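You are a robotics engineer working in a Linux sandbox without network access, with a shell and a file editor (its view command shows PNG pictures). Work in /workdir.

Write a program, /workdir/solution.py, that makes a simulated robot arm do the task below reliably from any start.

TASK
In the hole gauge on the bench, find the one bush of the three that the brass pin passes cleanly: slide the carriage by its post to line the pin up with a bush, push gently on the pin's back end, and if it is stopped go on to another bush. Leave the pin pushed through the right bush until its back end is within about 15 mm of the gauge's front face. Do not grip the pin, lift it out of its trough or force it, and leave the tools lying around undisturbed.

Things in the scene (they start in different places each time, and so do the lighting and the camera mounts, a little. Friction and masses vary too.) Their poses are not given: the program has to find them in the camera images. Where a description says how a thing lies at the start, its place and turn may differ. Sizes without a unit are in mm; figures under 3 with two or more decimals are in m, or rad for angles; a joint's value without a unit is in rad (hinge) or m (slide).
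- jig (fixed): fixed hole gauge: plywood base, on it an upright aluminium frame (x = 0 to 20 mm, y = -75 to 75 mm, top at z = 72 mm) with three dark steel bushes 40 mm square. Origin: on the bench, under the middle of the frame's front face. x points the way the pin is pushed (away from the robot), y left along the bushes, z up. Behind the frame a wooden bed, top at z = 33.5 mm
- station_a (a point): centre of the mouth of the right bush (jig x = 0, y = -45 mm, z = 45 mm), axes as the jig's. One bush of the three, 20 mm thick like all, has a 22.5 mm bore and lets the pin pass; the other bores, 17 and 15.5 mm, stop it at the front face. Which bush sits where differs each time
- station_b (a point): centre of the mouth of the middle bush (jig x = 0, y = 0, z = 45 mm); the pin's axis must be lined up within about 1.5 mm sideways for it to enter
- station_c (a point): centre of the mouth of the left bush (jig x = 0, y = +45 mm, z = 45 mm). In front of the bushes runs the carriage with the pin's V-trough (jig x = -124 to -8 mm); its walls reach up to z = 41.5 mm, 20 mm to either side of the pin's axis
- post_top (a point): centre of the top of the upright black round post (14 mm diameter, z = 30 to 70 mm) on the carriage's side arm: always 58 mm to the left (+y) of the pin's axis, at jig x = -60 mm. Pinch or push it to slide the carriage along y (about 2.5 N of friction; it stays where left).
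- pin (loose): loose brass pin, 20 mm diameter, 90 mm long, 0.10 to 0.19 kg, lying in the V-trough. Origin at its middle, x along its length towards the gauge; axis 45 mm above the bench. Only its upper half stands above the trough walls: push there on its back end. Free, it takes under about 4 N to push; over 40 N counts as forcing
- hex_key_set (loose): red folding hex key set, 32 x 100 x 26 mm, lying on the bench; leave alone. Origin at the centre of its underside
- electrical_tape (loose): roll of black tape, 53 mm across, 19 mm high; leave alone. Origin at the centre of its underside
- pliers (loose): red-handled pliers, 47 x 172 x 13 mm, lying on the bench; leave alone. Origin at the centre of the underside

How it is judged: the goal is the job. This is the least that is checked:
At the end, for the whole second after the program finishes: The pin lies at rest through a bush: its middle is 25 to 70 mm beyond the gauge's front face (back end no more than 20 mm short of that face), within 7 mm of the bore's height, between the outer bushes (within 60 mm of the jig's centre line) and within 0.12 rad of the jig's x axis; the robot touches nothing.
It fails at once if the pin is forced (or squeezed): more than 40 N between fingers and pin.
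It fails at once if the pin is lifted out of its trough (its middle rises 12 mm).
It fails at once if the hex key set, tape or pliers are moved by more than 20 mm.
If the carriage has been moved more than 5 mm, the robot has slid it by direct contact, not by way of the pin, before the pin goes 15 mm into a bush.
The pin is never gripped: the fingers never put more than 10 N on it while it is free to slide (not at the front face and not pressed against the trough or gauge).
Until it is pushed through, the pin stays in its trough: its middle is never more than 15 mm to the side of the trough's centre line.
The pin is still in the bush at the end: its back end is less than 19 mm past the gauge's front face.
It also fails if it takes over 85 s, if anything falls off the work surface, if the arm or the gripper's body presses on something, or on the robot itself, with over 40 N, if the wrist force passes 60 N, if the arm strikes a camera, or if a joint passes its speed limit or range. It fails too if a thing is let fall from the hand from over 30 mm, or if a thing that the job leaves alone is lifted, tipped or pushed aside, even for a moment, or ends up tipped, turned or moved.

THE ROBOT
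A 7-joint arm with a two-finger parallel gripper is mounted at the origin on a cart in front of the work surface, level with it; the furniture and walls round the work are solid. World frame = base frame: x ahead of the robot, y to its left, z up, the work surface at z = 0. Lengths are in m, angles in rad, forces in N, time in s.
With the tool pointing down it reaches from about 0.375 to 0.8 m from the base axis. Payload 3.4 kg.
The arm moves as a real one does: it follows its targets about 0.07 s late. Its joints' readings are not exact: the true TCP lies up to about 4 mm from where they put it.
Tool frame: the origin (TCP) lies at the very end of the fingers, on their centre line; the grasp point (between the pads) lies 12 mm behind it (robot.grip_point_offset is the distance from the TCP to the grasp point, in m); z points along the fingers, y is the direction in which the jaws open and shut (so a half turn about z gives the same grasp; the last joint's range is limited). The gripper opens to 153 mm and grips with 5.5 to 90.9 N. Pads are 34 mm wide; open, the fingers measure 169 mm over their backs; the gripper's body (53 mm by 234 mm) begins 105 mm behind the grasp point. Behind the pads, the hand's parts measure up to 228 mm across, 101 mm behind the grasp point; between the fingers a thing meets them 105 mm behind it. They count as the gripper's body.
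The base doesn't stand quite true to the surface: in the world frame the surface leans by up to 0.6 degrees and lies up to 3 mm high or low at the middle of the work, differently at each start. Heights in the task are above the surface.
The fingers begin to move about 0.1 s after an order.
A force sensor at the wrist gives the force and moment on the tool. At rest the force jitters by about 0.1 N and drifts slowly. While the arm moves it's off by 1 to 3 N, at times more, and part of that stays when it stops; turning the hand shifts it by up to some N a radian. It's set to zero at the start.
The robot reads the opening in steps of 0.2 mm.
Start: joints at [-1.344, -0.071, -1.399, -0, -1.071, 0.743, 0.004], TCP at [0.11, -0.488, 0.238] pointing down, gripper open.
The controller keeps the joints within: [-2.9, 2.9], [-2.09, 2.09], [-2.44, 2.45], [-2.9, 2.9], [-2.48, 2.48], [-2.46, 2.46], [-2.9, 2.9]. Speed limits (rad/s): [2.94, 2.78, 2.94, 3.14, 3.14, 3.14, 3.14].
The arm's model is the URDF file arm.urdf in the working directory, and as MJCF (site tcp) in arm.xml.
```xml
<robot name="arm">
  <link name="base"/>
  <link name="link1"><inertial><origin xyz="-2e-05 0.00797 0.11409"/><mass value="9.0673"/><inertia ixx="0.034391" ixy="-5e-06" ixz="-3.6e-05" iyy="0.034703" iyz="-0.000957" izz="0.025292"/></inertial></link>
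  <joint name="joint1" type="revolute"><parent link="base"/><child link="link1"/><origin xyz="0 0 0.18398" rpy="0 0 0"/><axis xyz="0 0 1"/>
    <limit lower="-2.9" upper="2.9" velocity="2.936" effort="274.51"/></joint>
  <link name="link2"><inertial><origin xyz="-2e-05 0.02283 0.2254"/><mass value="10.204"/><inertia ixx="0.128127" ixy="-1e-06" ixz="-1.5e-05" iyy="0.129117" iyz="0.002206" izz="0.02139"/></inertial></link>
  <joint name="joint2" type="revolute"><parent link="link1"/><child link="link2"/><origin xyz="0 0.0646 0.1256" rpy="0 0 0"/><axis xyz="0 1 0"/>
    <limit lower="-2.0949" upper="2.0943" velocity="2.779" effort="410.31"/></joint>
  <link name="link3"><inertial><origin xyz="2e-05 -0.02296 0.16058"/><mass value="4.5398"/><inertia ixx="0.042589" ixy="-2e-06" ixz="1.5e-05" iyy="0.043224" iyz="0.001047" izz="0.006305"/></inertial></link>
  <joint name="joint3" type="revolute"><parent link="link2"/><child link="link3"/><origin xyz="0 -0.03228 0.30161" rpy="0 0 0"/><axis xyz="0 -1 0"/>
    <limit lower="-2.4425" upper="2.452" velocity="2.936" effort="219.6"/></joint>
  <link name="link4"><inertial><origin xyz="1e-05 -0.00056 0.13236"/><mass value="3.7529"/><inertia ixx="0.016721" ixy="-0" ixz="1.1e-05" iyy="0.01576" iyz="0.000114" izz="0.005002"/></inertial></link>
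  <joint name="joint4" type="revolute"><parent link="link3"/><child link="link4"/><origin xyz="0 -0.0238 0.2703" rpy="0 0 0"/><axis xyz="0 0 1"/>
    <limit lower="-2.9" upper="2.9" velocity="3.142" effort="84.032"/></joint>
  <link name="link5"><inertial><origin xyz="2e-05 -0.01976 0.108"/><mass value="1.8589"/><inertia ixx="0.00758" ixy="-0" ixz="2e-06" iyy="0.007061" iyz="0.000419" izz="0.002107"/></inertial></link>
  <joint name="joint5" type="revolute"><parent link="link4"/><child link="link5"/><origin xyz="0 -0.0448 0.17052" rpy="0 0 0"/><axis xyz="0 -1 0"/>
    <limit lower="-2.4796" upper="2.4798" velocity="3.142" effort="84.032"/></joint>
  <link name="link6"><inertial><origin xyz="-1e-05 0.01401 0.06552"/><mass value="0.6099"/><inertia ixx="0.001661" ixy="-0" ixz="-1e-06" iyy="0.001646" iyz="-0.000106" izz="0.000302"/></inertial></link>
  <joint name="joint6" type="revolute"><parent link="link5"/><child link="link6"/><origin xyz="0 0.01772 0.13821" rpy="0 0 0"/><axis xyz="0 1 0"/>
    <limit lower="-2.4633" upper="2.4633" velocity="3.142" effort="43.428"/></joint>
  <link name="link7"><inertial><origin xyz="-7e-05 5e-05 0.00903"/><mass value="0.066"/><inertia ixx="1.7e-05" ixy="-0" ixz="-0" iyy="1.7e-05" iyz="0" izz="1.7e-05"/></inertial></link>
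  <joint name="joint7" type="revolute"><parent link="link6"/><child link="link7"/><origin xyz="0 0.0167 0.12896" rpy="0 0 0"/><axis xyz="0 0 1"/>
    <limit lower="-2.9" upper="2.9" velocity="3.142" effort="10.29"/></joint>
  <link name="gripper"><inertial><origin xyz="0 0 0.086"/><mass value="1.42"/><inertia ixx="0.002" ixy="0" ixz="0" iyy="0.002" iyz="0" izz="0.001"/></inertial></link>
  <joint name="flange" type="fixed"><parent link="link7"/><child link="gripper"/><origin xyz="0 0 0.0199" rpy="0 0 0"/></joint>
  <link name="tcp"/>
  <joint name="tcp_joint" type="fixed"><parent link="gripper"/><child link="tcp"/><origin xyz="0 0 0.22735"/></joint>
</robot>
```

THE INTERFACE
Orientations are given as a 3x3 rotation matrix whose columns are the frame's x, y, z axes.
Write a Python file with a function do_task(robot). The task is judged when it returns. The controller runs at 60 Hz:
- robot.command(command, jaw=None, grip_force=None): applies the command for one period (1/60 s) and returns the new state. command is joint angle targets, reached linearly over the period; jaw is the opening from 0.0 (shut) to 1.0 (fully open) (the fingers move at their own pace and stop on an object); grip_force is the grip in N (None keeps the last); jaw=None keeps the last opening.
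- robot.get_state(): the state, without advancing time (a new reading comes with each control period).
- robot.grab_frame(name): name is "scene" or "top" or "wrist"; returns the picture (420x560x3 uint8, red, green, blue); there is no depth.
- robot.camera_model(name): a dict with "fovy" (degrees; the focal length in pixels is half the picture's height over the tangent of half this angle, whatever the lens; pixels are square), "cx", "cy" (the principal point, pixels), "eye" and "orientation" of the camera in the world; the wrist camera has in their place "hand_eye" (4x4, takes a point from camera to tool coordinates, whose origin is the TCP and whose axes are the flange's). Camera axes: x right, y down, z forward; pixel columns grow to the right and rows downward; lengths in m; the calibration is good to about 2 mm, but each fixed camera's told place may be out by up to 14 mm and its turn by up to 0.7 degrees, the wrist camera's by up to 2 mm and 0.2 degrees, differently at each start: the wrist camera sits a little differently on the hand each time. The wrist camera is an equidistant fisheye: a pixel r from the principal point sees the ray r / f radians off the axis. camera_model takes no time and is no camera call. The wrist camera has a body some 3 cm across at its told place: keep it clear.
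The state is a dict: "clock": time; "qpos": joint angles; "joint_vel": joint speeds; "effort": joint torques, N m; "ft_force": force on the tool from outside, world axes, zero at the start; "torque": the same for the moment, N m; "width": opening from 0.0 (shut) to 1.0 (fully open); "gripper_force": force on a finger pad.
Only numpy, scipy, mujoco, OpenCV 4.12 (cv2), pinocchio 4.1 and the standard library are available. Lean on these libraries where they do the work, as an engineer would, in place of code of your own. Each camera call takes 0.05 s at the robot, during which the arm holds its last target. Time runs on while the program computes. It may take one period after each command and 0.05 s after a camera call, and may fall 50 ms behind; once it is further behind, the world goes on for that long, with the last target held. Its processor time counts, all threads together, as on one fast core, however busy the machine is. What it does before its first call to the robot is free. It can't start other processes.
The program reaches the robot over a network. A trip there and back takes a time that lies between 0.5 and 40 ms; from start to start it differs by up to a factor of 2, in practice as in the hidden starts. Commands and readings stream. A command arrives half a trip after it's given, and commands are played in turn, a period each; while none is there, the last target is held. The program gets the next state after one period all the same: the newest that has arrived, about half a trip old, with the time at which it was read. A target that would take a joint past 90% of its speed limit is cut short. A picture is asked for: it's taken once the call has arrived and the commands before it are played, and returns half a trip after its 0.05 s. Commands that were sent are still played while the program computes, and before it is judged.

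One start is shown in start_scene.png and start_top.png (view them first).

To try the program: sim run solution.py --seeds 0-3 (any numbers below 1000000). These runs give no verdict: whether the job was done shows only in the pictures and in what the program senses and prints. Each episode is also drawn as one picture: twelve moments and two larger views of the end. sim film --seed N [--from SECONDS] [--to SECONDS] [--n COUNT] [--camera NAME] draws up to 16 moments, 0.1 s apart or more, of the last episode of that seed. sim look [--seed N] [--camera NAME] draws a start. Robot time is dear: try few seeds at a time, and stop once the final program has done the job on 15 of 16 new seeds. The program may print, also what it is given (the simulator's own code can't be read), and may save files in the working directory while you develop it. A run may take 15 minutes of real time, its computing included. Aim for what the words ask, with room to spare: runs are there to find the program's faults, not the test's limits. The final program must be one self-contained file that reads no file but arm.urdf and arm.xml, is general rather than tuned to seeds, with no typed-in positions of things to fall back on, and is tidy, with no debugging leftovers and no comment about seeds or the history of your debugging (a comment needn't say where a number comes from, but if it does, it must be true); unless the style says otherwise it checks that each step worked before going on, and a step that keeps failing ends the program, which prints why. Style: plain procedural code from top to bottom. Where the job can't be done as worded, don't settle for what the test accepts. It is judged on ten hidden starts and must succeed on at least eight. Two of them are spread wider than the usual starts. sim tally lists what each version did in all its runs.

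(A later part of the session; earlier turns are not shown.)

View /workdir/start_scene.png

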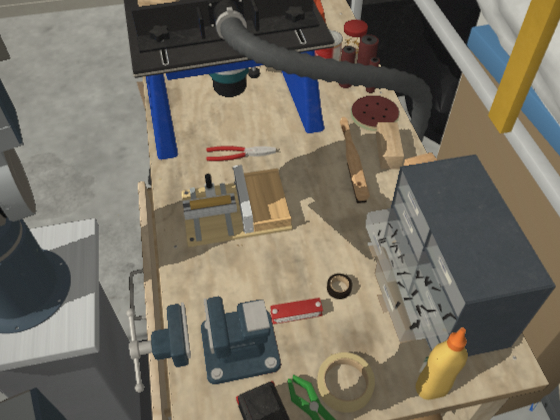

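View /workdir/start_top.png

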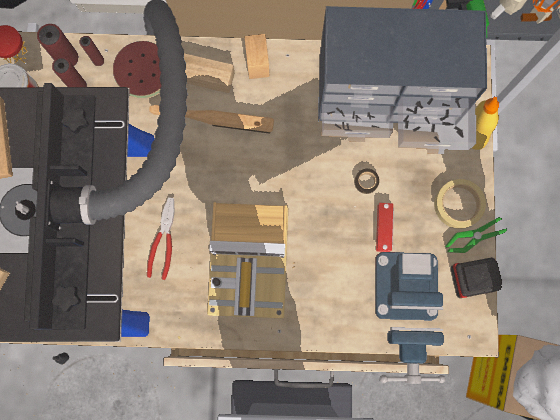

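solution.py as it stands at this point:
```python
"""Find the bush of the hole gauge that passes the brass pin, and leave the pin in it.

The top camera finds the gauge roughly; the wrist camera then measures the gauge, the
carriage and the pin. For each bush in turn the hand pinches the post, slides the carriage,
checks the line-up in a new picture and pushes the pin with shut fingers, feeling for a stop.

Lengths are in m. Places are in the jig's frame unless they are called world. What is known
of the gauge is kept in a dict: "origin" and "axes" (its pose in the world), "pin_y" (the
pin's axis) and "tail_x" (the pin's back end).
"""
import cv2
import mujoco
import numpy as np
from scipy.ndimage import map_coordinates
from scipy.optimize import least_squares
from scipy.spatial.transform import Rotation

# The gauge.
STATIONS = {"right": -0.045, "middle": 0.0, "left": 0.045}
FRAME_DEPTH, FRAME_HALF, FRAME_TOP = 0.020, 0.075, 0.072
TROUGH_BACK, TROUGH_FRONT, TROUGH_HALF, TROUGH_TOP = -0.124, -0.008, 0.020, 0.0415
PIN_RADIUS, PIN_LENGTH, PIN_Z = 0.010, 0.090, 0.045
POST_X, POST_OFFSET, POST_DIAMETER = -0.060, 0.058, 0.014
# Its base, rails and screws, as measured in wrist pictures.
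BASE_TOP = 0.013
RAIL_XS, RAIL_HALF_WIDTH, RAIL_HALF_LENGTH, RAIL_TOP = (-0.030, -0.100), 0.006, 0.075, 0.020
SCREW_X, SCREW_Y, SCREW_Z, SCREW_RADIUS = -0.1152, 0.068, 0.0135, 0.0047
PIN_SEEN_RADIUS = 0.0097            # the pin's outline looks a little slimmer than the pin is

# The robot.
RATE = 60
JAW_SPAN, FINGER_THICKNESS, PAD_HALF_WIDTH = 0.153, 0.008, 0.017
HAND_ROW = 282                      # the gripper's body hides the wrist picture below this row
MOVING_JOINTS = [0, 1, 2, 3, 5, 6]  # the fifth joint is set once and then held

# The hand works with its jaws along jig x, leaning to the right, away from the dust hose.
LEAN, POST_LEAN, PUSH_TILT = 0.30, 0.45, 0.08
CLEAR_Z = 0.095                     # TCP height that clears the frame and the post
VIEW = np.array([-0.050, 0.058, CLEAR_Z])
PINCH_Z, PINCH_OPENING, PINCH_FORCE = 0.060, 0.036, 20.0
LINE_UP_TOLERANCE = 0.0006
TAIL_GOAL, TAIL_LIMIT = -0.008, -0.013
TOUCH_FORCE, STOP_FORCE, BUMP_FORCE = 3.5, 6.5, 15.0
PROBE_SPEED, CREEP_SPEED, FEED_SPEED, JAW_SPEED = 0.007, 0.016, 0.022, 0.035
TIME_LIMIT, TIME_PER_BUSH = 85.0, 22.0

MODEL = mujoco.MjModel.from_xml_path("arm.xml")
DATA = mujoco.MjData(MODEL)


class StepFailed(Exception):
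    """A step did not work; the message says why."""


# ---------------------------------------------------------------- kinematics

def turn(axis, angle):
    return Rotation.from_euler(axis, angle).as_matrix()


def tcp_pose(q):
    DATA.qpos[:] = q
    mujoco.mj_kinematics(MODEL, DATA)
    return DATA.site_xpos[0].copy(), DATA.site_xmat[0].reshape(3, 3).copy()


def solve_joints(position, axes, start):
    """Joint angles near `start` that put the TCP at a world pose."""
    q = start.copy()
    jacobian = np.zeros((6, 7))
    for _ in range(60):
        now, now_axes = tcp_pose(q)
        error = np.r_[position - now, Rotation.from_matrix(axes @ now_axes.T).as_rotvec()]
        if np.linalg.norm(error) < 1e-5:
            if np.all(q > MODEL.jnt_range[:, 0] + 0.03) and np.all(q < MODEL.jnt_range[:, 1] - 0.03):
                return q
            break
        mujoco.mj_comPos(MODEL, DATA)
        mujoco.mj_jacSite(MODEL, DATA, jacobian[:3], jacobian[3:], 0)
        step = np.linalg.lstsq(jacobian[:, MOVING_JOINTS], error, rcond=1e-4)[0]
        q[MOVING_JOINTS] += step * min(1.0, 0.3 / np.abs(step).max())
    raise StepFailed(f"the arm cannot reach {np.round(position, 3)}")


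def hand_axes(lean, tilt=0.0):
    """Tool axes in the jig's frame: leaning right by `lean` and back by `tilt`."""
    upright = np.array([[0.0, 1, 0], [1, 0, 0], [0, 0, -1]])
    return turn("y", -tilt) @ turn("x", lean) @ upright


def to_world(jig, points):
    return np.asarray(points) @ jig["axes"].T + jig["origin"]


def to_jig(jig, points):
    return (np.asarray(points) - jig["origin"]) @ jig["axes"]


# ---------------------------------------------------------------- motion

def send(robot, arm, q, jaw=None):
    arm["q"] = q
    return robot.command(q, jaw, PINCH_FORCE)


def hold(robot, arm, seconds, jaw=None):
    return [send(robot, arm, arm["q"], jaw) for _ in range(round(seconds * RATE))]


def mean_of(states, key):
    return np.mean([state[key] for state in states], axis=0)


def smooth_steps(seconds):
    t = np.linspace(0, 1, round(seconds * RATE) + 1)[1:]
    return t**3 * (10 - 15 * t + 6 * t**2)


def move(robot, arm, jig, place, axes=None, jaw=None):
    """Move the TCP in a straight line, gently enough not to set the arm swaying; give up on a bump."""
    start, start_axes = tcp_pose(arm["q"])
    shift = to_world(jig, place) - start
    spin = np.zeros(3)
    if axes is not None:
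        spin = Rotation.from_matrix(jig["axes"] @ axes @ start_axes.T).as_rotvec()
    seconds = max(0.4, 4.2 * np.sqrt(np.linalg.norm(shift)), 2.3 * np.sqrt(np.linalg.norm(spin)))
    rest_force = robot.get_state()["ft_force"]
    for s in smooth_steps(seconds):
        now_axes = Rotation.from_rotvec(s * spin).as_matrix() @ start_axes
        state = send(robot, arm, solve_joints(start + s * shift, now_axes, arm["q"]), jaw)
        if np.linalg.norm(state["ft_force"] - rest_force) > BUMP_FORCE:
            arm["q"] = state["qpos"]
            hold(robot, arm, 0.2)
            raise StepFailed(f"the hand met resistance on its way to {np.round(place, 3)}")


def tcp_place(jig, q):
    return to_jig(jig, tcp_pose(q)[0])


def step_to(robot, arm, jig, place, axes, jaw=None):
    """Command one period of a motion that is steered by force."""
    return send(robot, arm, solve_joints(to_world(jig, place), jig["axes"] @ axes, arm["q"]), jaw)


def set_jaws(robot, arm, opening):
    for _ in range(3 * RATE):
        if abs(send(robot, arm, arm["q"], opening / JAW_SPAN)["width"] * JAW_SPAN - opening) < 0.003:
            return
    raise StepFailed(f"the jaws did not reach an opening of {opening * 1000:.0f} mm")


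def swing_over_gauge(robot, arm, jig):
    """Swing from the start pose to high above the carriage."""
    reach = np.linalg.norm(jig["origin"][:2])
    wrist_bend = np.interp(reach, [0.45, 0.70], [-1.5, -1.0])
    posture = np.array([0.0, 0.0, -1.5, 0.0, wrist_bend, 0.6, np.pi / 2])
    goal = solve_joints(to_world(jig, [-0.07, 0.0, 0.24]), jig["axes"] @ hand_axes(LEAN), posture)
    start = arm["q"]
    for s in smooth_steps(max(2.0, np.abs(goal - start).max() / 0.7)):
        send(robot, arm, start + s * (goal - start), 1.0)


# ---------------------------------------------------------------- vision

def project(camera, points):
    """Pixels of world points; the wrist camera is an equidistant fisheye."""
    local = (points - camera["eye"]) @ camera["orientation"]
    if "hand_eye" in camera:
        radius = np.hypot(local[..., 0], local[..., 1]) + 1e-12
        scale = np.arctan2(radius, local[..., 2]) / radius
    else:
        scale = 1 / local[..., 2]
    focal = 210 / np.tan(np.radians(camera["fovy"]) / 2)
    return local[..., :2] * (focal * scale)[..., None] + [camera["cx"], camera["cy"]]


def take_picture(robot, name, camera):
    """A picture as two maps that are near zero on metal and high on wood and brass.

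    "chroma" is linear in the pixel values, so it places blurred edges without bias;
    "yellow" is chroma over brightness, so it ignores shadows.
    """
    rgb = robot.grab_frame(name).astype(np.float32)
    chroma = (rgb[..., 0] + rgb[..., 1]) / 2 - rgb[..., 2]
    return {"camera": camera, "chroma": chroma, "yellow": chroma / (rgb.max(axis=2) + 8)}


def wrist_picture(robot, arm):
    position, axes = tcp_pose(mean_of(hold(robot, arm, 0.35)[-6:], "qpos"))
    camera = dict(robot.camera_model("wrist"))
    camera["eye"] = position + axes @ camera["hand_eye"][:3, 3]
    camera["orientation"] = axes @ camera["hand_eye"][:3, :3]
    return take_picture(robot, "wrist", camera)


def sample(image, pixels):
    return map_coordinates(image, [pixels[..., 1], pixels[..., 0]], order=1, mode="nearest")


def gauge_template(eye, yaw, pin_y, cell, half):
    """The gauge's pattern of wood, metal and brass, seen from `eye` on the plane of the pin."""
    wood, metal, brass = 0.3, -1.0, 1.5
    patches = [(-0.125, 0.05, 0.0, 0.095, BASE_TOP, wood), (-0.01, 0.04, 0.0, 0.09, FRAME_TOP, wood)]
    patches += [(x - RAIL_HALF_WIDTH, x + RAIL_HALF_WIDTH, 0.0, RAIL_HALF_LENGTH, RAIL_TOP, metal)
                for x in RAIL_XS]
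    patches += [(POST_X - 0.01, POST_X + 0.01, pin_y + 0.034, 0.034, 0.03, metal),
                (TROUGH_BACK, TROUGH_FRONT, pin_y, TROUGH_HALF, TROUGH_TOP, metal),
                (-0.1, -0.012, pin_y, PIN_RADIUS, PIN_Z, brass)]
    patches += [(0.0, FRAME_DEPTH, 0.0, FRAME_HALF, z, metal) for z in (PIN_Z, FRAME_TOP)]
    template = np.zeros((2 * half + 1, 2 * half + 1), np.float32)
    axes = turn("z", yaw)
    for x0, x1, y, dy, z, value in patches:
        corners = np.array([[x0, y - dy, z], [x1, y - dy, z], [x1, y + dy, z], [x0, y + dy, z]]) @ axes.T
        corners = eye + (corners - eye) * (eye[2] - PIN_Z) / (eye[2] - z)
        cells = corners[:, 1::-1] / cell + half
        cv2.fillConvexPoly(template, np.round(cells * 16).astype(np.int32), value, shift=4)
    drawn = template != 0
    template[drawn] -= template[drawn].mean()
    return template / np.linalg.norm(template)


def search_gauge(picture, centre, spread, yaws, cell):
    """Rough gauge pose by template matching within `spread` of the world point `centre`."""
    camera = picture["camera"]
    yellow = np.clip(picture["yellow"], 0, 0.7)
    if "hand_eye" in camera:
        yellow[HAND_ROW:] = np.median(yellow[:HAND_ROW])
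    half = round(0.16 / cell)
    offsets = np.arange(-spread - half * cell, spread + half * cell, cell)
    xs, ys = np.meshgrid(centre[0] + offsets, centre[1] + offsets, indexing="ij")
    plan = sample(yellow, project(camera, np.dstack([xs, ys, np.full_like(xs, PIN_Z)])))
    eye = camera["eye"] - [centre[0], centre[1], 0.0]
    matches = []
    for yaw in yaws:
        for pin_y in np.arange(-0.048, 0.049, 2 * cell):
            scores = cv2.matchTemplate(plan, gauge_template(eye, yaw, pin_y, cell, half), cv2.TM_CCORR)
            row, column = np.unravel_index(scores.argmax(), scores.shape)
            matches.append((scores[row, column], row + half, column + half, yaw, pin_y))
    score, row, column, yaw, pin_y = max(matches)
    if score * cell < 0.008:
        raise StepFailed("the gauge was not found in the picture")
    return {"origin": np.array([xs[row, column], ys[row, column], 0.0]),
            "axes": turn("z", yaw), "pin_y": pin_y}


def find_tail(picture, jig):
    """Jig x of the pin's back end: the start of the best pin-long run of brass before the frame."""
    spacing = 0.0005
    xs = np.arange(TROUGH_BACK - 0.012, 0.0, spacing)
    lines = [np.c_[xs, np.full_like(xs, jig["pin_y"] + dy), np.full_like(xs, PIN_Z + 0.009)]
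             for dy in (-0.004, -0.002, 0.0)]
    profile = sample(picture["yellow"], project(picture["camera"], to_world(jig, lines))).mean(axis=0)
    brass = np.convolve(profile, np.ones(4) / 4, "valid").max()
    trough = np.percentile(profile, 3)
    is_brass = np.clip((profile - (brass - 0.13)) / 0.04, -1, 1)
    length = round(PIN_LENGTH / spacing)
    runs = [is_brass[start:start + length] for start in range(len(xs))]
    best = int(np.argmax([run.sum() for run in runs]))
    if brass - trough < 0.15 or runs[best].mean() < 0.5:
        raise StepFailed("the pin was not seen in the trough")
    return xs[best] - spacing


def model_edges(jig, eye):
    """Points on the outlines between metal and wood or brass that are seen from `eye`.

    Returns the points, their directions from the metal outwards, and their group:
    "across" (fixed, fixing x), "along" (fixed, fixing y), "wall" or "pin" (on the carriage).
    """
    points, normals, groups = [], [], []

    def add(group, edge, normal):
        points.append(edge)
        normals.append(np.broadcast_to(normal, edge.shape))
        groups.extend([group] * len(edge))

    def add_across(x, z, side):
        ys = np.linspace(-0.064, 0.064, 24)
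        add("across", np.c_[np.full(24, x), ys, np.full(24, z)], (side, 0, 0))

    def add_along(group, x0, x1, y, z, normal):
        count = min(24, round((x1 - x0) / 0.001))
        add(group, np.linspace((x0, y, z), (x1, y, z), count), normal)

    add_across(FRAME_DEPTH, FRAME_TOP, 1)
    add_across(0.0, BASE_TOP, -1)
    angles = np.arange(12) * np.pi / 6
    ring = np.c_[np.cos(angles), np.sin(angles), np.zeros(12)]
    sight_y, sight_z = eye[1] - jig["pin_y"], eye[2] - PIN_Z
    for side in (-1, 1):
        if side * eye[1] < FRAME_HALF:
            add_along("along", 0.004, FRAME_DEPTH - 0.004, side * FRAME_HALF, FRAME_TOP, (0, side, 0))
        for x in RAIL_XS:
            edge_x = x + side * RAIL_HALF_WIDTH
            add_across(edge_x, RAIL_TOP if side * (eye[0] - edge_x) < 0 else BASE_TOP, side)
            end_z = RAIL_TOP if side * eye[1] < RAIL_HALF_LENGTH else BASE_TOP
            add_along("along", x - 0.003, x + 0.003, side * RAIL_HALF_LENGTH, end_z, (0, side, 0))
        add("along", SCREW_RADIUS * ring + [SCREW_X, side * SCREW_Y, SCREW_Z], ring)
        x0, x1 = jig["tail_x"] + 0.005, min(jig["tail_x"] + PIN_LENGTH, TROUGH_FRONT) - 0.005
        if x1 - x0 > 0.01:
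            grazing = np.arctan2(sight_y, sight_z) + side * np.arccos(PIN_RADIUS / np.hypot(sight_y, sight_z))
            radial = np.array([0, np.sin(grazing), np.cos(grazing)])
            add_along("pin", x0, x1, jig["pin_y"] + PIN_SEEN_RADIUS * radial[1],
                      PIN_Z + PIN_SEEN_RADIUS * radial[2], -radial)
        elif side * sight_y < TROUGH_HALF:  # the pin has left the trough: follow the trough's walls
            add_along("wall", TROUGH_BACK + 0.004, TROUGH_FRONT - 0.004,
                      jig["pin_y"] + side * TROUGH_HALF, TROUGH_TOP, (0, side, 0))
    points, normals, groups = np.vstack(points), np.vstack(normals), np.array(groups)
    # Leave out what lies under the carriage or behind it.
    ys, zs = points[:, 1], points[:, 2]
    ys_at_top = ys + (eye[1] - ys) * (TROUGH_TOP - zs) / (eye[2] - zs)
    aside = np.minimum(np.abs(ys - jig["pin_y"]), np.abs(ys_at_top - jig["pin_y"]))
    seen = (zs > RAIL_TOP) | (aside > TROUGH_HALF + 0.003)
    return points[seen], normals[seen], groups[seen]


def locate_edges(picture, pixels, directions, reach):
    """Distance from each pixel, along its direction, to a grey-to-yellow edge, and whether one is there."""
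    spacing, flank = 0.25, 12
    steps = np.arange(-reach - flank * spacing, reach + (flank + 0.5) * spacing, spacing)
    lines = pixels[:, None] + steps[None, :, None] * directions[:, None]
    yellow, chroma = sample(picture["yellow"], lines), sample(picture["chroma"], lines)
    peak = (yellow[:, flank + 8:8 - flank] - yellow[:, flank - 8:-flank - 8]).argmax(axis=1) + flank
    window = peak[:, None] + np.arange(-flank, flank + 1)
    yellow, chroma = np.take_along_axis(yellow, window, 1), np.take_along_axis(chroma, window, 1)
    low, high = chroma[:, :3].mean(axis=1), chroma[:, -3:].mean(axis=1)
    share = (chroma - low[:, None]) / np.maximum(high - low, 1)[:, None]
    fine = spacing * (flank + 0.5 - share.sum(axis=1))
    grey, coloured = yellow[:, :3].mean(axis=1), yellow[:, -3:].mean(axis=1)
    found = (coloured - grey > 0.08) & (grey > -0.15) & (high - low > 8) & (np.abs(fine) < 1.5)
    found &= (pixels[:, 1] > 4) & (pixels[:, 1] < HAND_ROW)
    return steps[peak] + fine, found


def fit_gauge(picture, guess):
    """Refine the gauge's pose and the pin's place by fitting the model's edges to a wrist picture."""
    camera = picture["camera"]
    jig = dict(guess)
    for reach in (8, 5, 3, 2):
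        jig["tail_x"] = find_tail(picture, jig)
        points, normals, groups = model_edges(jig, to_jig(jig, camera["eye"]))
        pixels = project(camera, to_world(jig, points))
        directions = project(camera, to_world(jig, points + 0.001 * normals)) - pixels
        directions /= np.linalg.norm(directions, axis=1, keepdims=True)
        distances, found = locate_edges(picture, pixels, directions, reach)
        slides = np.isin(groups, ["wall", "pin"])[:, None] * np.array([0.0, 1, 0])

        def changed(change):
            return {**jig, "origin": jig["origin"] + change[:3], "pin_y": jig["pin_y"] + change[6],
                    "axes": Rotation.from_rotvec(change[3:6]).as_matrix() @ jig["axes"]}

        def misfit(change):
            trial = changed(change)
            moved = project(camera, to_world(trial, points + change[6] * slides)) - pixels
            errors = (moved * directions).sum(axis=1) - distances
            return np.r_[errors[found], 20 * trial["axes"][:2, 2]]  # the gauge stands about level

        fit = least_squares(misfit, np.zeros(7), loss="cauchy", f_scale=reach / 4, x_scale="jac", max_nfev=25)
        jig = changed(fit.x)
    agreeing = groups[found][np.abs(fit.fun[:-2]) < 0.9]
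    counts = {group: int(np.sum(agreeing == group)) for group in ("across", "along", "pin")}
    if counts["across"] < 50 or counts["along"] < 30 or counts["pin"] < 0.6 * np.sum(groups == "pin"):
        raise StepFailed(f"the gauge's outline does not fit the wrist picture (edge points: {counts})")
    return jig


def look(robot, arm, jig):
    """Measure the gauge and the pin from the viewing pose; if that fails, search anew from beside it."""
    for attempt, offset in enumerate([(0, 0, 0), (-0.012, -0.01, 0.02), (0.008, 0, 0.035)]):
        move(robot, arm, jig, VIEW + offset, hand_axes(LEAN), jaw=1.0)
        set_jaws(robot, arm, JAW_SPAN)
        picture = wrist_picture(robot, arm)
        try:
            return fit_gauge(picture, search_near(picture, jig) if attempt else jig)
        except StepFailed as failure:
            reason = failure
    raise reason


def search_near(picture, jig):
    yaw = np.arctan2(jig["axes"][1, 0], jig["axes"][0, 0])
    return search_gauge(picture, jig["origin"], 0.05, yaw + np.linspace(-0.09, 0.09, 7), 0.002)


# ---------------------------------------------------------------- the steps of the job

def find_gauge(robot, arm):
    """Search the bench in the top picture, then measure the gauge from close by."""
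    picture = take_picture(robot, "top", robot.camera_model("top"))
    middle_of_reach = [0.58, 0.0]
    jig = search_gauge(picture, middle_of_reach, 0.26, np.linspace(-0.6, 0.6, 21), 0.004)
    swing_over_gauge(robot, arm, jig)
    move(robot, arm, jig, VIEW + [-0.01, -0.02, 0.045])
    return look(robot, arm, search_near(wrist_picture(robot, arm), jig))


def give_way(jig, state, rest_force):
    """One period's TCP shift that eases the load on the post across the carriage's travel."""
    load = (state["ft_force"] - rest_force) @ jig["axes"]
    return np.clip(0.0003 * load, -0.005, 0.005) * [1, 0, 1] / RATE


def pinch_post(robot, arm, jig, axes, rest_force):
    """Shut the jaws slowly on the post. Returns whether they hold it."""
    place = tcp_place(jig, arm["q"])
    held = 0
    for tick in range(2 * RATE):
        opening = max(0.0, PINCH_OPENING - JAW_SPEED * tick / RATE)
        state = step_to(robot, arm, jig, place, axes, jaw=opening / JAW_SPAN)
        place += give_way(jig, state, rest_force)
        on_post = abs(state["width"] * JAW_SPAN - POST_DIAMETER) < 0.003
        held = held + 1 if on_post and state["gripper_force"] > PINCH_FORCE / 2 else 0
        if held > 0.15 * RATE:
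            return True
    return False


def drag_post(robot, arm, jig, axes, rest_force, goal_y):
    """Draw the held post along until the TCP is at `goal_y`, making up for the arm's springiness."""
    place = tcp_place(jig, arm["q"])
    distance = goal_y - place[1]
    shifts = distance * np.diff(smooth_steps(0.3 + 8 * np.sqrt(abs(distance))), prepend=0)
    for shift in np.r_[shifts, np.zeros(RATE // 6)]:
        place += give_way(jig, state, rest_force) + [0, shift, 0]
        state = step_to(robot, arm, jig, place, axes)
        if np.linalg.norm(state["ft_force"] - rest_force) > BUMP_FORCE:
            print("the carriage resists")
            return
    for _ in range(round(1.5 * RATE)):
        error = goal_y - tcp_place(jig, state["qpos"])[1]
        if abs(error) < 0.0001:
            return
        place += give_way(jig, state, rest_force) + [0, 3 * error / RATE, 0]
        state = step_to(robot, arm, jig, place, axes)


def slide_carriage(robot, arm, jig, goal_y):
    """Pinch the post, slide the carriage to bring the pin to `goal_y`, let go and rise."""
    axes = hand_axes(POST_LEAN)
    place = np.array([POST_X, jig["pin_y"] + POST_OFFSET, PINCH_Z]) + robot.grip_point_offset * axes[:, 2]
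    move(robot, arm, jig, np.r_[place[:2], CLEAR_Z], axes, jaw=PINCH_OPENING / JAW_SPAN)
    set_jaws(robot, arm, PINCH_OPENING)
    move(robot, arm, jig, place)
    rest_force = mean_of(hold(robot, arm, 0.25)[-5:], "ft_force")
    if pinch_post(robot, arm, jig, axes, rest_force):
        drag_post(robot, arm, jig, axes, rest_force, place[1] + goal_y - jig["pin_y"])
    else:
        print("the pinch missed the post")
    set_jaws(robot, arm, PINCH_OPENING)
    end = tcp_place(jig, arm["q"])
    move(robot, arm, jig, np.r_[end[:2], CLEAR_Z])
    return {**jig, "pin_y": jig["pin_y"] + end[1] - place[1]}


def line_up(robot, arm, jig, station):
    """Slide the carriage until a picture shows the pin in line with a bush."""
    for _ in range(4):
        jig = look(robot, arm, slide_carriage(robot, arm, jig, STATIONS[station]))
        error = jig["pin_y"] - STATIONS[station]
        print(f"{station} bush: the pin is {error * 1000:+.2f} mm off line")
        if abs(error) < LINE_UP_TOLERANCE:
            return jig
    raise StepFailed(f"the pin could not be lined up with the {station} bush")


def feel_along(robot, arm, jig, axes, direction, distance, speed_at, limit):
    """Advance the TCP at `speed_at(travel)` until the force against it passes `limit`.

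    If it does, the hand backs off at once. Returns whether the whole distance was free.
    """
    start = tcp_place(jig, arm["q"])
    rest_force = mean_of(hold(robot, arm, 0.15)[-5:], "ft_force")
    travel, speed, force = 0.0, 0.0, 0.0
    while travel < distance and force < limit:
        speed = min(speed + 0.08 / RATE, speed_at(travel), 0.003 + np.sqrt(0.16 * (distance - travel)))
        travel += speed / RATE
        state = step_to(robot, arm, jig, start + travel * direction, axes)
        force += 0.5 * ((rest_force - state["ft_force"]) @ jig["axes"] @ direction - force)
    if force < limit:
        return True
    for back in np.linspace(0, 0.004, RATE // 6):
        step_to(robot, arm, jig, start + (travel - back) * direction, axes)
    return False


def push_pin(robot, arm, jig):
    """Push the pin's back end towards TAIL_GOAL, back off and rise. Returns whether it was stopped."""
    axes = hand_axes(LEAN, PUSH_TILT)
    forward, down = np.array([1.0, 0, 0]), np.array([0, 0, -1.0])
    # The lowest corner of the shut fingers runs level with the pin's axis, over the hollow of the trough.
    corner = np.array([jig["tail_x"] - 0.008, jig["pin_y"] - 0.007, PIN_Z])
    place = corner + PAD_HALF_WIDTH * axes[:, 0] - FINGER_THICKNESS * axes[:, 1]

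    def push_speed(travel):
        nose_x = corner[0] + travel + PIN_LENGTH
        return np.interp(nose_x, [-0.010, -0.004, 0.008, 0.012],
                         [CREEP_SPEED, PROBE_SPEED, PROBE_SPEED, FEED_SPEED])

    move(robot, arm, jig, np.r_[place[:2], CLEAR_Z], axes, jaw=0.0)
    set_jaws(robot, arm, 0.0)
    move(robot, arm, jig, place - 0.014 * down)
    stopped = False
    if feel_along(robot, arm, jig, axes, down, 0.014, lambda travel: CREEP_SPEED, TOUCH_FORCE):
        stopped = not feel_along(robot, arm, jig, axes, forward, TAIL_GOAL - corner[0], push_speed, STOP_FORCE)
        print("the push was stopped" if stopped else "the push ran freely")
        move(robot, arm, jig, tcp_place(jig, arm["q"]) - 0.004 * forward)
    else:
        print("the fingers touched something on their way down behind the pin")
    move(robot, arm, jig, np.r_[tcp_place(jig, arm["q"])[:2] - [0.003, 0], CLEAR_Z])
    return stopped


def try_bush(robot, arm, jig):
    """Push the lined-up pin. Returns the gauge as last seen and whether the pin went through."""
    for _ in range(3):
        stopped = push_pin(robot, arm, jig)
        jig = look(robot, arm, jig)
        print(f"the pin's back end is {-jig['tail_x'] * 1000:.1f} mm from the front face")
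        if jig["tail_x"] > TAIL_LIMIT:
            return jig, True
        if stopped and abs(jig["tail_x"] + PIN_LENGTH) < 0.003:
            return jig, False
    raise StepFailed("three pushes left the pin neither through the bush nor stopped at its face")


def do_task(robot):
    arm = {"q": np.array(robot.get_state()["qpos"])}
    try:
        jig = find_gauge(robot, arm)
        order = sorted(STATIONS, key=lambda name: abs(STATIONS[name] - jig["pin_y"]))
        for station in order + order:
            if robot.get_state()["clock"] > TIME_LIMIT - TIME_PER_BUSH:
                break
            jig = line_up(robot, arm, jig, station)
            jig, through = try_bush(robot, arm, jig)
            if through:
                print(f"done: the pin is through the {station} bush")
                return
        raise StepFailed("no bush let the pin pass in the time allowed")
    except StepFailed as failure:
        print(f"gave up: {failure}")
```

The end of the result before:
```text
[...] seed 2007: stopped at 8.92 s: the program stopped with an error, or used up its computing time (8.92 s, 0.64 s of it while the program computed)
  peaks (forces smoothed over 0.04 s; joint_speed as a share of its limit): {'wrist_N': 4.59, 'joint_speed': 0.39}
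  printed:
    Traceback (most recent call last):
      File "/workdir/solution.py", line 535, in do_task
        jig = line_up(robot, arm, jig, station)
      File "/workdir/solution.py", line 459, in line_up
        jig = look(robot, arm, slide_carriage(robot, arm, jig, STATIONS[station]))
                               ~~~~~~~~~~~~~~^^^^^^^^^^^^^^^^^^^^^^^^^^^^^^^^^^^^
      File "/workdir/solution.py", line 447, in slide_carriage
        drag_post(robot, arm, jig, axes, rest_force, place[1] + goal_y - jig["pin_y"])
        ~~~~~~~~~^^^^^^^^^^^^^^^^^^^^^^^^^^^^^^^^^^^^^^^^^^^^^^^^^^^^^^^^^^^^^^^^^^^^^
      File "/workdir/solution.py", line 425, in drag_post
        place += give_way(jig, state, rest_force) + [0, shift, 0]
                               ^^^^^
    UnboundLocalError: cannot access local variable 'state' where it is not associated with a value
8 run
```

```bash
cd /workdir; sed -i 's/^    distance = goal_y - place\[1\]$/    state = robot.get_state()\n&/' solution.py; sed -n '385,550p' solution.py; sim run solution.py --seeds 3000 | grep -v drawn
```

```text

# ---------------------------------------------------------------- the steps of the job

def find_gauge(robot, arm):
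    """Search the bench in the top picture, then measure the gauge from close by."""
    picture = take_picture(robot, "top", robot.camera_model("top"))
    middle_of_reach = [0.58, 0.0]
    jig = search_gauge(picture, middle_of_reach, 0.26, np.linspace(-0.6, 0.6, 21), 0.004)
    swing_over_gauge(robot, arm, jig)
    move(robot, arm, jig, VIEW + [-0.01, -0.02, 0.045])
    return look(robot, arm, search_near(wrist_picture(robot, arm), jig))


def give_way(jig, state, rest_force):
    """One period's TCP shift that eases the load on the post across the carriage's travel."""
    load = (state["ft_force"] - rest_force) @ jig["axes"]
    return np.clip(0.0003 * load, -0.005, 0.005) * [1, 0, 1] / RATE


def pinch_post(robot, arm, jig, axes, rest_force):
    """Shut the jaws slowly on the post. Returns whether they hold it."""
    place = tcp_place(jig, arm["q"])
    held = 0
    for tick in range(2 * RATE):
        opening = max(0.0, PINCH_OPENING - JAW_SPEED * tick / RATE)
        state = step_to(robot, arm, jig, place, axes, jaw=opening / JAW_SPAN)
        place += give_way(jig, state, rest_force)
        on_post = abs(state["width"] * JAW_SPAN - POST_DIAMETER) < 0.003
        held = held + 1 if on_post and state["gripper_force"] > PINCH_FORCE / 2 else 0
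        if held > 0.15 * RATE:
            return True
    return False


def drag_post(robot, arm, jig, axes, rest_force, goal_y):
    """Draw the held post along until the TCP is at `goal_y`, making up for the arm's springiness."""
    place = tcp_place(jig, arm["q"])
    state = robot.get_state()
    distance = goal_y - place[1]
    shifts = distance * np.diff(smooth_steps(0.3 + 8 * np.sqrt(abs(distance))), prepend=0)
    for shift in np.r_[shifts, np.zeros(RATE // 6)]:
        place += give_way(jig, state, rest_force) + [0, shift, 0]
        state = step_to(robot, arm, jig, place, axes)
        if np.linalg.norm(state["ft_force"] - rest_force) > BUMP_FORCE:
            print("the carriage resists")
            return
    for _ in range(round(1.5 * RATE)):
        error = goal_y - tcp_place(jig, state["qpos"])[1]
        if abs(error) < 0.0001:
            return
        place += give_way(jig, state, rest_force) + [0, 3 * error / RATE, 0]
        state = step_to(robot, arm, jig, place, axes)


def slide_carriage(robot, arm, jig, goal_y):
    """Pinch the post, slide the carriage to bring the pin to `goal_y`, let go and rise."""
    axes = hand_axes(POST_LEAN)
    place = np.array([POST_X, jig["pin_y"] + POST_OFFSET, PINCH_Z]) + robot.grip_point_offset * axes[:, 2]
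    move(robot, arm, jig, np.r_[place[:2], CLEAR_Z], axes, jaw=PINCH_OPENING / JAW_SPAN)
    set_jaws(robot, arm, PINCH_OPENING)
    move(robot, arm, jig, place)
    rest_force = mean_of(hold(robot, arm, 0.25)[-5:], "ft_force")
    if pinch_post(robot, arm, jig, axes, rest_force):
        drag_post(robot, arm, jig, axes, rest_force, place[1] + goal_y - jig["pin_y"])
    else:
        print("the pinch missed the post")
    set_jaws(robot, arm, PINCH_OPENING)
    end = tcp_place(jig, arm["q"])
    move(robot, arm, jig, np.r_[end[:2], CLEAR_Z])
    return {**jig, "pin_y": jig["pin_y"] + end[1] - place[1]}


def line_up(robot, arm, jig, station):
    """Slide the carriage until a picture shows the pin in line with a bush."""
    for _ in range(4):
        jig = look(robot, arm, slide_carriage(robot, arm, jig, STATIONS[station]))
        error = jig["pin_y"] - STATIONS[station]
        print(f"{station} bush: the pin is {error * 1000:+.2f} mm off line")
        if abs(error) < LINE_UP_TOLERANCE:
            return jig
    raise StepFailed(f"the pin could not be lined up with the {station} bush")


def feel_along(robot, arm, jig, axes, direction, distance, speed_at, limit):
    """Advance the TCP at `speed_at(travel)` until the force against it passes `limit`.

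    If it does, the hand backs off at once. Returns whether the whole distance was free.
    """
    start = tcp_place(jig, arm["q"])
    rest_force = mean_of(hold(robot, arm, 0.15)[-5:], "ft_force")
    travel, speed, force = 0.0, 0.0, 0.0
    while travel < distance and force < limit:
        speed = min(speed + 0.08 / RATE, speed_at(travel), 0.003 + np.sqrt(0.16 * (distance - travel)))
        travel += speed / RATE
        state = step_to(robot, arm, jig, start + travel * direction, axes)
        force += 0.5 * ((rest_force - state["ft_force"]) @ jig["axes"] @ direction - force)
    if force < limit:
        return True
    for back in np.linspace(0, 0.004, RATE // 6):
        step_to(robot, arm, jig, start + (travel - back) * direction, axes)
    return False


def push_pin(robot, arm, jig):
    """Push the pin's back end towards TAIL_GOAL, back off and rise. Returns whether it was stopped."""
    axes = hand_axes(LEAN, PUSH_TILT)
    forward, down = np.array([1.0, 0, 0]), np.array([0, 0, -1.0])
    # The lowest corner of the shut fingers runs level with the pin's axis, over the hollow of the trough.
    corner = np.array([jig["tail_x"] - 0.008, jig["pin_y"] - 0.007, PIN_Z])
    place = corner + PAD_HALF_WIDTH * axes[:, 0] - FINGER_THICKNESS * axes[:, 1]

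    def push_speed(travel):
        nose_x = corner[0] + travel + PIN_LENGTH
        return np.interp(nose_x, [-0.010, -0.004, 0.008, 0.012],
                         [CREEP_SPEED, PROBE_SPEED, PROBE_SPEED, FEED_SPEED])

    move(robot, arm, jig, np.r_[place[:2], CLEAR_Z], axes, jaw=0.0)
    set_jaws(robot, arm, 0.0)
    move(robot, arm, jig, place - 0.014 * down)
    stopped = False
    if feel_along(robot, arm, jig, axes, down, 0.014, lambda travel: CREEP_SPEED, TOUCH_FORCE):
        stopped = not feel_along(robot, arm, jig, axes, forward, TAIL_GOAL - corner[0], push_speed, STOP_FORCE)
        print("the push was stopped" if stopped else "the push ran freely")
        move(robot, arm, jig, tcp_place(jig, arm["q"]) - 0.004 * forward)
    else:
        print("the fingers touched something on their way down behind the pin")
    move(robot, arm, jig, np.r_[tcp_place(jig, arm["q"])[:2] - [0.003, 0], CLEAR_Z])
    return stopped


def try_bush(robot, arm, jig):
    """Push the lined-up pin. Returns the gauge as last seen and whether the pin went through."""
    for _ in range(3):
        stopped = push_pin(robot, arm, jig)
        jig = look(robot, arm, jig)
        print(f"the pin's back end is {-jig['tail_x'] * 1000:.1f} mm from the front face")
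        if jig["tail_x"] > TAIL_LIMIT:
            return jig, True
        if stopped and abs(jig["tail_x"] + PIN_LENGTH) < 0.003:
            return jig, False
    raise StepFailed("three pushes left the pin neither through the bush nor stopped at its face")


def do_task(robot):
    arm = {"q": np.array(robot.get_state()["qpos"])}
    try:
        jig = find_gauge(robot, arm)
        order = sorted(STATIONS, key=lambda name: abs(STATIONS[name] - jig["pin_y"]))
        for station in order + order:
            if robot.get_state()["clock"] > TIME_LIMIT - TIME_PER_BUSH:
                break
            jig = line_up(robot, arm, jig, station)
            jig, through = try_bush(robot, arm, jig)
            if through:
                print(f"done: the pin is through the {station} bush")
                return
        raise StepFailed("no bush let the pin pass in the time allowed")
    except StepFailed as failure:
        print(f"gave up: {failure}")
seed 3000: ran (59.37 s, 0.48 s of it while the program computed)
  peaks (forces smoothed over 0.04 s; joint_speed as a share of its limit): {'wrist_N': 10.34, 'joint_speed': 0.41}
  printed:
    left bush: the pin is -0.33 mm off line
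    the push was stopped
    the pin's back end is 90.0 mm from the front face
    middle bush: the pin is +0.16 mm off line
    the push was stopped
    the pin's back end is 89.5 mm from the front face
    right bush: the pin is +0.20 mm off line
    the push ran freely
    the pin's back end is 10.0 mm from the front face
    done: the pin is through the right bush
1 run
```

```bash
cd /workdir; sim run solution.py --seeds 3001-3007 | grep -v drawn | tee b1.txt; if [ $(grep -c 'done:' b1.txt) -ge 7 ]; then sim run solution.py --seeds 3008-3015 | grep -v drawn; fi
```

```text
seed 3001: ran (44.06 s, 0.69 s of it while the program computed)
  peaks (forces smoothed over 0.04 s; joint_speed as a share of its limit): {'wrist_N': 8.56, 'joint_speed': 0.36}
  printed:
    middle bush: the pin is -0.06 mm off line
    the push was stopped
    the pin's back end is 90.0 mm from the front face
    right bush: the pin is +0.31 mm off line
    the push ran freely
    the pin's back end is 10.5 mm from the front face
    done: the pin is through the right bush
seed 3002: ran (60.01 s, 0.78 s of it while the program computed)
  peaks (forces smoothed over 0.04 s; joint_speed as a share of its limit): {'wrist_N': 9.7, 'joint_speed': 0.41}
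  printed:
    middle bush: the pin is -0.13 mm off line
    the push was stopped
    the pin's back end is 90.0 mm from the front face
    right bush: the pin is +0.12 mm off line
    the push was stopped
    the pin's back end is 90.0 mm from the front face
    left bush: the pin is -0.11 mm off line
    the push ran freely
    the pin's back end is 9.0 mm from the front face
    done: the pin is through the left bush
seed 3003: ran (26.5 s, 0.67 s of it while the program computed)
  peaks (forces smoothed over 0.04 s; joint_speed as a share of its limit): {'wrist_N': 3.68, 'joint_speed': 0.41}
  printed:
    middle bush: the pin is -0.07 mm off line
    the push ran freely
    the pin's back end is 8.5 mm from the front face
    done: the pin is through the middle bush
seed 3004: ran (28.28 s, 0.77 s of it while the program computed)
  peaks (forces smoothed over 0.04 s; joint_speed as a share of its limit): {'wrist_N': 6.25, 'joint_speed': 0.42}
  printed:
    middle bush: the pin is -0.03 mm off line
    the push ran freely
    the pin's back end is 9.0 mm from the front face
    done: the pin is through the middle bush
seed 3005: ran (27.74 s, 0.78 s of it while the program computed)
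  peaks (forces smoothed over 0.04 s; joint_speed as a share of its limit): {'wrist_N': 5.03, 'joint_speed': 0.41}
  printed:
    middle bush: the pin is -0.01 mm off line
    the push ran freely
    the pin's back end is 9.5 mm from the front face
    done: the pin is through the middle bush
seed 3006: ran (43.37 s, 0.84 s of it while the program computed)
  peaks (forces smoothed over 0.04 s; joint_speed as a share of its limit): {'wrist_N': 9.81, 'joint_speed': 0.41}
  printed:
    right bush: the pin is -0.11 mm off line
    the push was stopped
    the pin's back end is 89.5 mm from the front face
    middle bush: the pin is -0.09 mm off line
    the push ran freely
    the pin's back end is 9.0 mm from the front face
    done: the pin is through the middle bush
seed 3007: ran (43.52 s, 1.07 s of it while the program computed)
  peaks (forces smoothed over 0.04 s; joint_speed as a share of its limit): {'wrist_N': 9.57, 'joint_speed': 0.42}
  printed:
    middle bush: the pin is +0.05 mm off line
    the push was stopped
    the pin's back end is 90.0 mm from the front face
    left bush: the pin is +0.16 mm off line
    the push ran freely
    the pin's back end is 8.5 mm from the front face
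    done: the pin is through the left bush
7 run
seed 3008: ran (59.63 s, 0.74 s of it while the program computed)
  peaks (forces smoothed over 0.04 s; joint_speed as a share of its limit): {'wrist_N': 9.41, 'joint_speed': 0.39}
  printed:
    middle bush: the pin is -0.06 mm off line
    the push was stopped
    the pin's back end is 90.0 mm from the front face
    right bush: the pin is +0.12 mm off line
    the push was stopped
    the pin's back end is 89.5 mm from the front face
    left bush: the pin is -0.10 mm off line
    the push ran freely
    the pin's back end is 9.5 mm from the front face
    done: the pin is through the left bush
seed 3009: ran (43.82 s, 1.0 s of it while the program computed)
  peaks (forces smoothed over 0.04 s; joint_speed as a share of its limit): {'wrist_N': 9.73, 'joint_speed': 0.42}
  printed:
    right bush: the pin is +0.03 mm off line
    the push was stopped
    the pin's back end is 89.5 mm from the front face
    middle bush: the pin is -0.39 mm off line
    the push ran freely
    the pin's back end is 8.5 mm from the front face
    done: the pin is through the middle bush
seed 3010: ran (28.57 s, 0.88 s of it while the program computed)
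  peaks (forces smoothed over 0.04 s; joint_speed as a share of its limit): {'wrist_N': 6.36, 'joint_speed': 0.41}
  printed:
    middle bush: the pin is -0.11 mm off line
    the push ran freely
    the pin's back end is 8.0 mm from the front face
    done: the pin is through the middle bush
seed 3011: ran (27.82 s, 1.08 s of it while the program computed)
  peaks (forces smoothed over 0.04 s; joint_speed as a share of its limit): {'wrist_N': 4.91, 'joint_speed': 0.39}
  printed:
    middle bush: the pin is -0.09 mm off line
    the push ran freely
    the pin's back end is 9.0 mm from the front face
    done: the pin is through the middle bush
seed 3012: ran (41.97 s, 0.74 s of it while the program computed)
  peaks (forces smoothed over 0.04 s; joint_speed as a share of its limit): {'wrist_N': 9.86, 'joint_speed': 0.41}
  printed:
    middle bush: the pin is -0.17 mm off line
    the push was stopped
    the pin's back end is 90.0 mm from the front face
    left bush: the pin is +0.04 mm off line
    the push ran freely
    the pin's back end is 8.0 mm from the front face
    done: the pin is through the left bush
seed 3013: ran (42.86 s, 1.05 s of it while the program computed)
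  peaks (forces smoothed over 0.04 s; joint_speed as a share of its limit): {'wrist_N': 9.73, 'joint_speed': 0.42}
  printed:
    middle bush: the pin is -0.08 mm off line
    the push was stopped
    the pin's back end is 90.0 mm from the front face
    left bush: the pin is -0.05 mm off line
    the push ran freely
    the pin's back end is 8.0 mm from the front face
    done: the pin is through the left bush
seed 3014: ran (27.21 s, 1.19 s of it while the program computed)
  peaks (forces smoothed over 0.04 s; joint_speed as a share of its limit): {'wrist_N': 5.09, 'joint_speed': 0.41}
  printed:
    middle bush: the pin is -0.15 mm off line
    the push ran freely
    the pin's back end is 9.0 mm from the front face
    done: the pin is through the middle bush
seed 3015: ran (29.25 s, 0.87 s of it while the program computed)
  peaks (forces smoothed over 0.04 s; joint_speed as a share of its limit): {'wrist_N': 6.65, 'joint_speed': 0.41}
  printed:
    middle bush: the pin is +0.16 mm off line
    the push ran freely
    the pin's back end is 9.5 mm from the front face
    done: the pin is through the middle bush
8 run
```

```bash
cd /workdir; python3 - <<'E'
import cv2,glob,numpy as np
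A=[];B=[]
for s in range(3000,3016):
    im=cv2.imread(glob.glob(f'pics/film_*_{s}.png')[0]);A.append(im[745:965,130:470]);B.append(np.hstack([im[55:215,70:250],im[505:665,970:1150]]))
g=lambda I:np.vstack([np.hstack(I[i:i+4]) for i in range(0,16,4)])
cv2.imwrite('m.png',g(A));cv2.imwrite('m2.png',g(B))
E
sim tally; rm -rf p0.py p1.py dev.py dev2.py bund.py show.py prof.py plot.py refit.py lib.py b1.txt d __pycache__; sed -n 1,50p solution.py
```

View /workdir/m.png

View /workdir/m2.png

```text
version 1, p0.py: 1 runs, on seeds 1; peak wrist force 0 N, highest fall 0 mm, largest shift of a thing to be left alone 0 mm
version 2, p1.py: 1 runs, on seeds 3; peak wrist force 2 N, highest fall 0 mm, largest shift of a thing to be left alone 0 mm
version 3, dev.py: 3 runs, on seeds 1,3,23; peak wrist force 10 N, highest fall 0 mm, largest shift of a thing to be left alone 0 mm
version 4, solution.py: 16 runs, on seeds 7,14,17,24-26,1000-1009; peak wrist force 42 N, highest fall 0 mm, largest shift of a thing to be left alone 0 mm
version 5, dev2.py: 2 runs, on seeds 1005-1006; peak wrist force 2 N, highest fall 0 mm, largest shift of a thing to be left alone 0 mm
version 6, dev.py: 3 runs, on seeds 1001,1005-1006; peak wrist force 10 N, highest fall 0 mm, largest shift of a thing to be left alone 0 mm
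version 7, solution.py: 8 runs, on seeds 2000-2007; peak wrist force 7 N, highest fall 0 mm, largest shift of a thing to be left alone 0 mm
version 8, solution.py as it stands: 16 runs, on seeds 3000-3015; peak wrist force 10 N, highest fall 0 mm, largest shift of a thing to be left alone 0 mm
"""Find the bush of the hole gauge that passes the brass pin, and leave the pin in it.

The top camera finds the gauge roughly; the wrist camera then measures the gauge, the
carriage and the pin. For each bush in turn the hand pinches the post, slides the carriage,
checks the line-up in a new picture and pushes the pin with shut fingers, feeling for a stop.

Lengths are in m. Places are in the jig's frame unless they are called world. What is known
of the gauge is kept in a dict: "origin" and "axes" (its pose in the world), "pin_y" (the
pin's axis) and "tail_x" (the pin's back end).
"""
import cv2
import mujoco
import numpy as np
from scipy.ndimage import map_coordinates
from scipy.optimize import least_squares
from scipy.spatial.transform import Rotation

# The gauge.
STATIONS = {"right": -0.045, "middle": 0.0, "left": 0.045}
FRAME_DEPTH, FRAME_HALF, FRAME_TOP = 0.020, 0.075, 0.072
TROUGH_BACK, TROUGH_FRONT, TROUGH_HALF, TROUGH_TOP = -0.124, -0.008, 0.020, 0.0415
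PIN_RADIUS, PIN_LENGTH, PIN_Z = 0.010, 0.090, 0.045
POST_X, POST_OFFSET, POST_DIAMETER = -0.060, 0.058, 0.014
# Its base, rails and screws, as measured in wrist pictures.
BASE_TOP = 0.013
RAIL_XS, RAIL_HALF_WIDTH, RAIL_HALF_LENGTH, RAIL_TOP = (-0.030, -0.100), 0.006, 0.075, 0.020
SCREW_X, SCREW_Y, SCREW_Z, SCREW_RADIUS = -0.1152, 0.068, 0.0135, 0.0047
PIN_SEEN_RADIUS = 0.0097            # the pin's outline looks a little slimmer than the pin is

# The robot.
RATE = 60
JAW_SPAN, FINGER_THICKNESS, PAD_HALF_WIDTH = 0.153, 0.008, 0.017
HAND_ROW = 282                      # the gripper's body hides the wrist picture below this row
MOVING_JOINTS = [0, 1, 2, 3, 5, 6]  # the fifth joint is set once and then held

# The hand works with its jaws along jig x, leaning to the right, away from the dust hose.
LEAN, POST_LEAN, PUSH_TILT = 0.30, 0.45, 0.08
CLEAR_Z = 0.095                     # TCP height that clears the frame and the post
VIEW = np.array([-0.050, 0.058, CLEAR_Z])
PINCH_Z, PINCH_OPENING, PINCH_FORCE = 0.060, 0.036, 20.0
LINE_UP_TOLERANCE = 0.0006
TAIL_GOAL, TAIL_LIMIT = -0.008, -0.013
TOUCH_FORCE, STOP_FORCE, BUMP_FORCE = 3.5, 6.5, 15.0
PROBE_SPEED, CREEP_SPEED, FEED_SPEED, JAW_SPEED = 0.007, 0.016, 0.022, 0.035
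TIME_LIMIT, TIME_PER_BUSH = 85.0, 22.0

MODEL = mujoco.MjModel.from_xml_path("arm.xml")
DATA = mujoco.MjData(MODEL)
```

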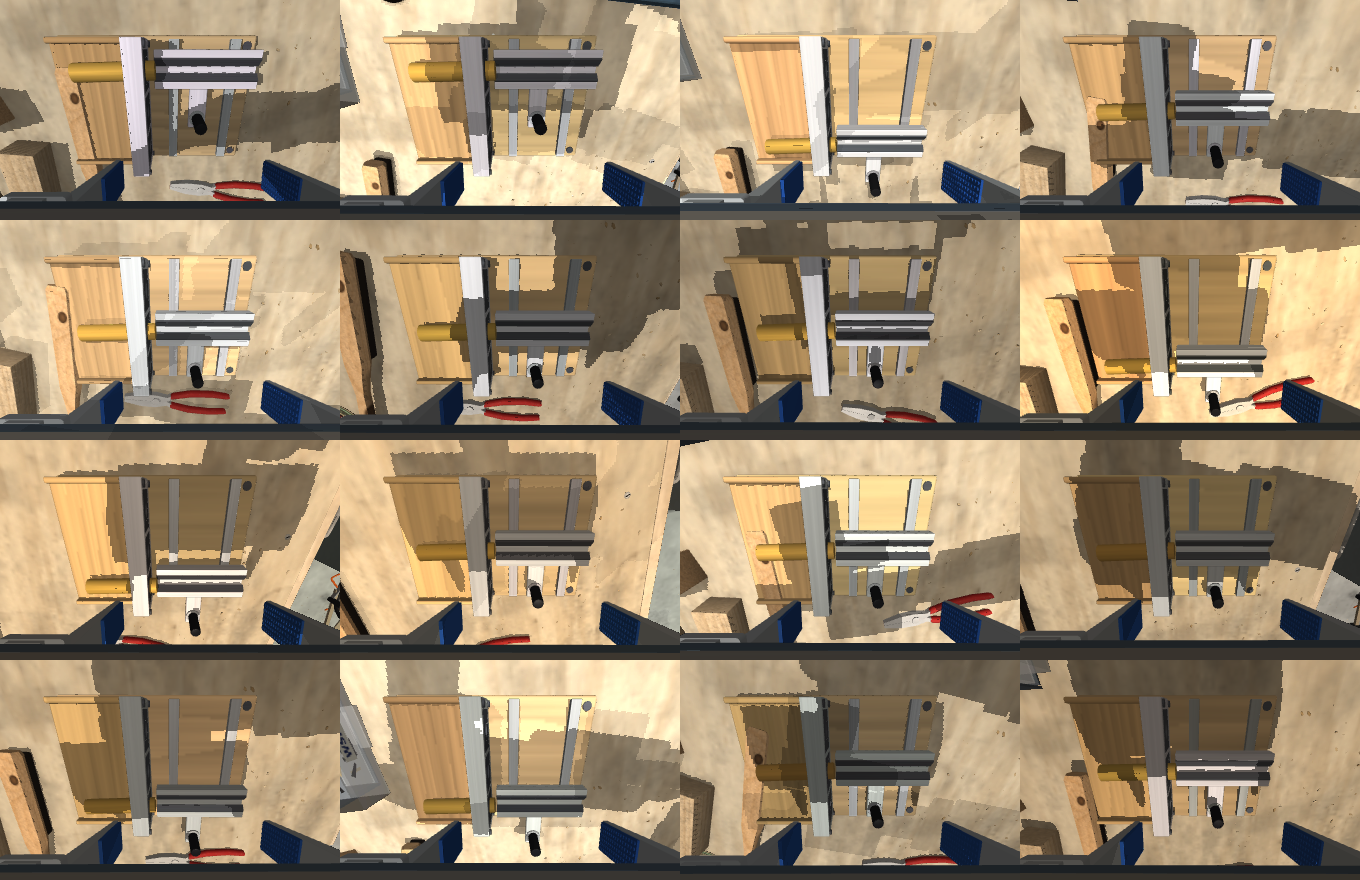

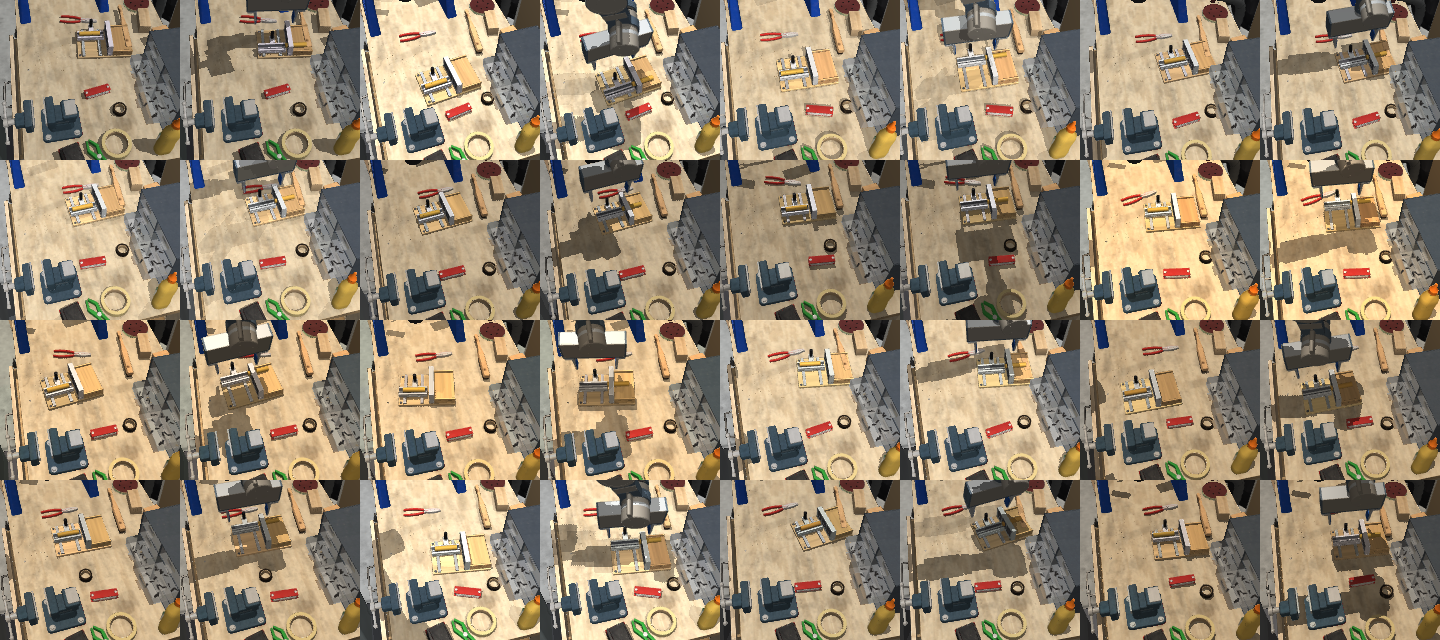

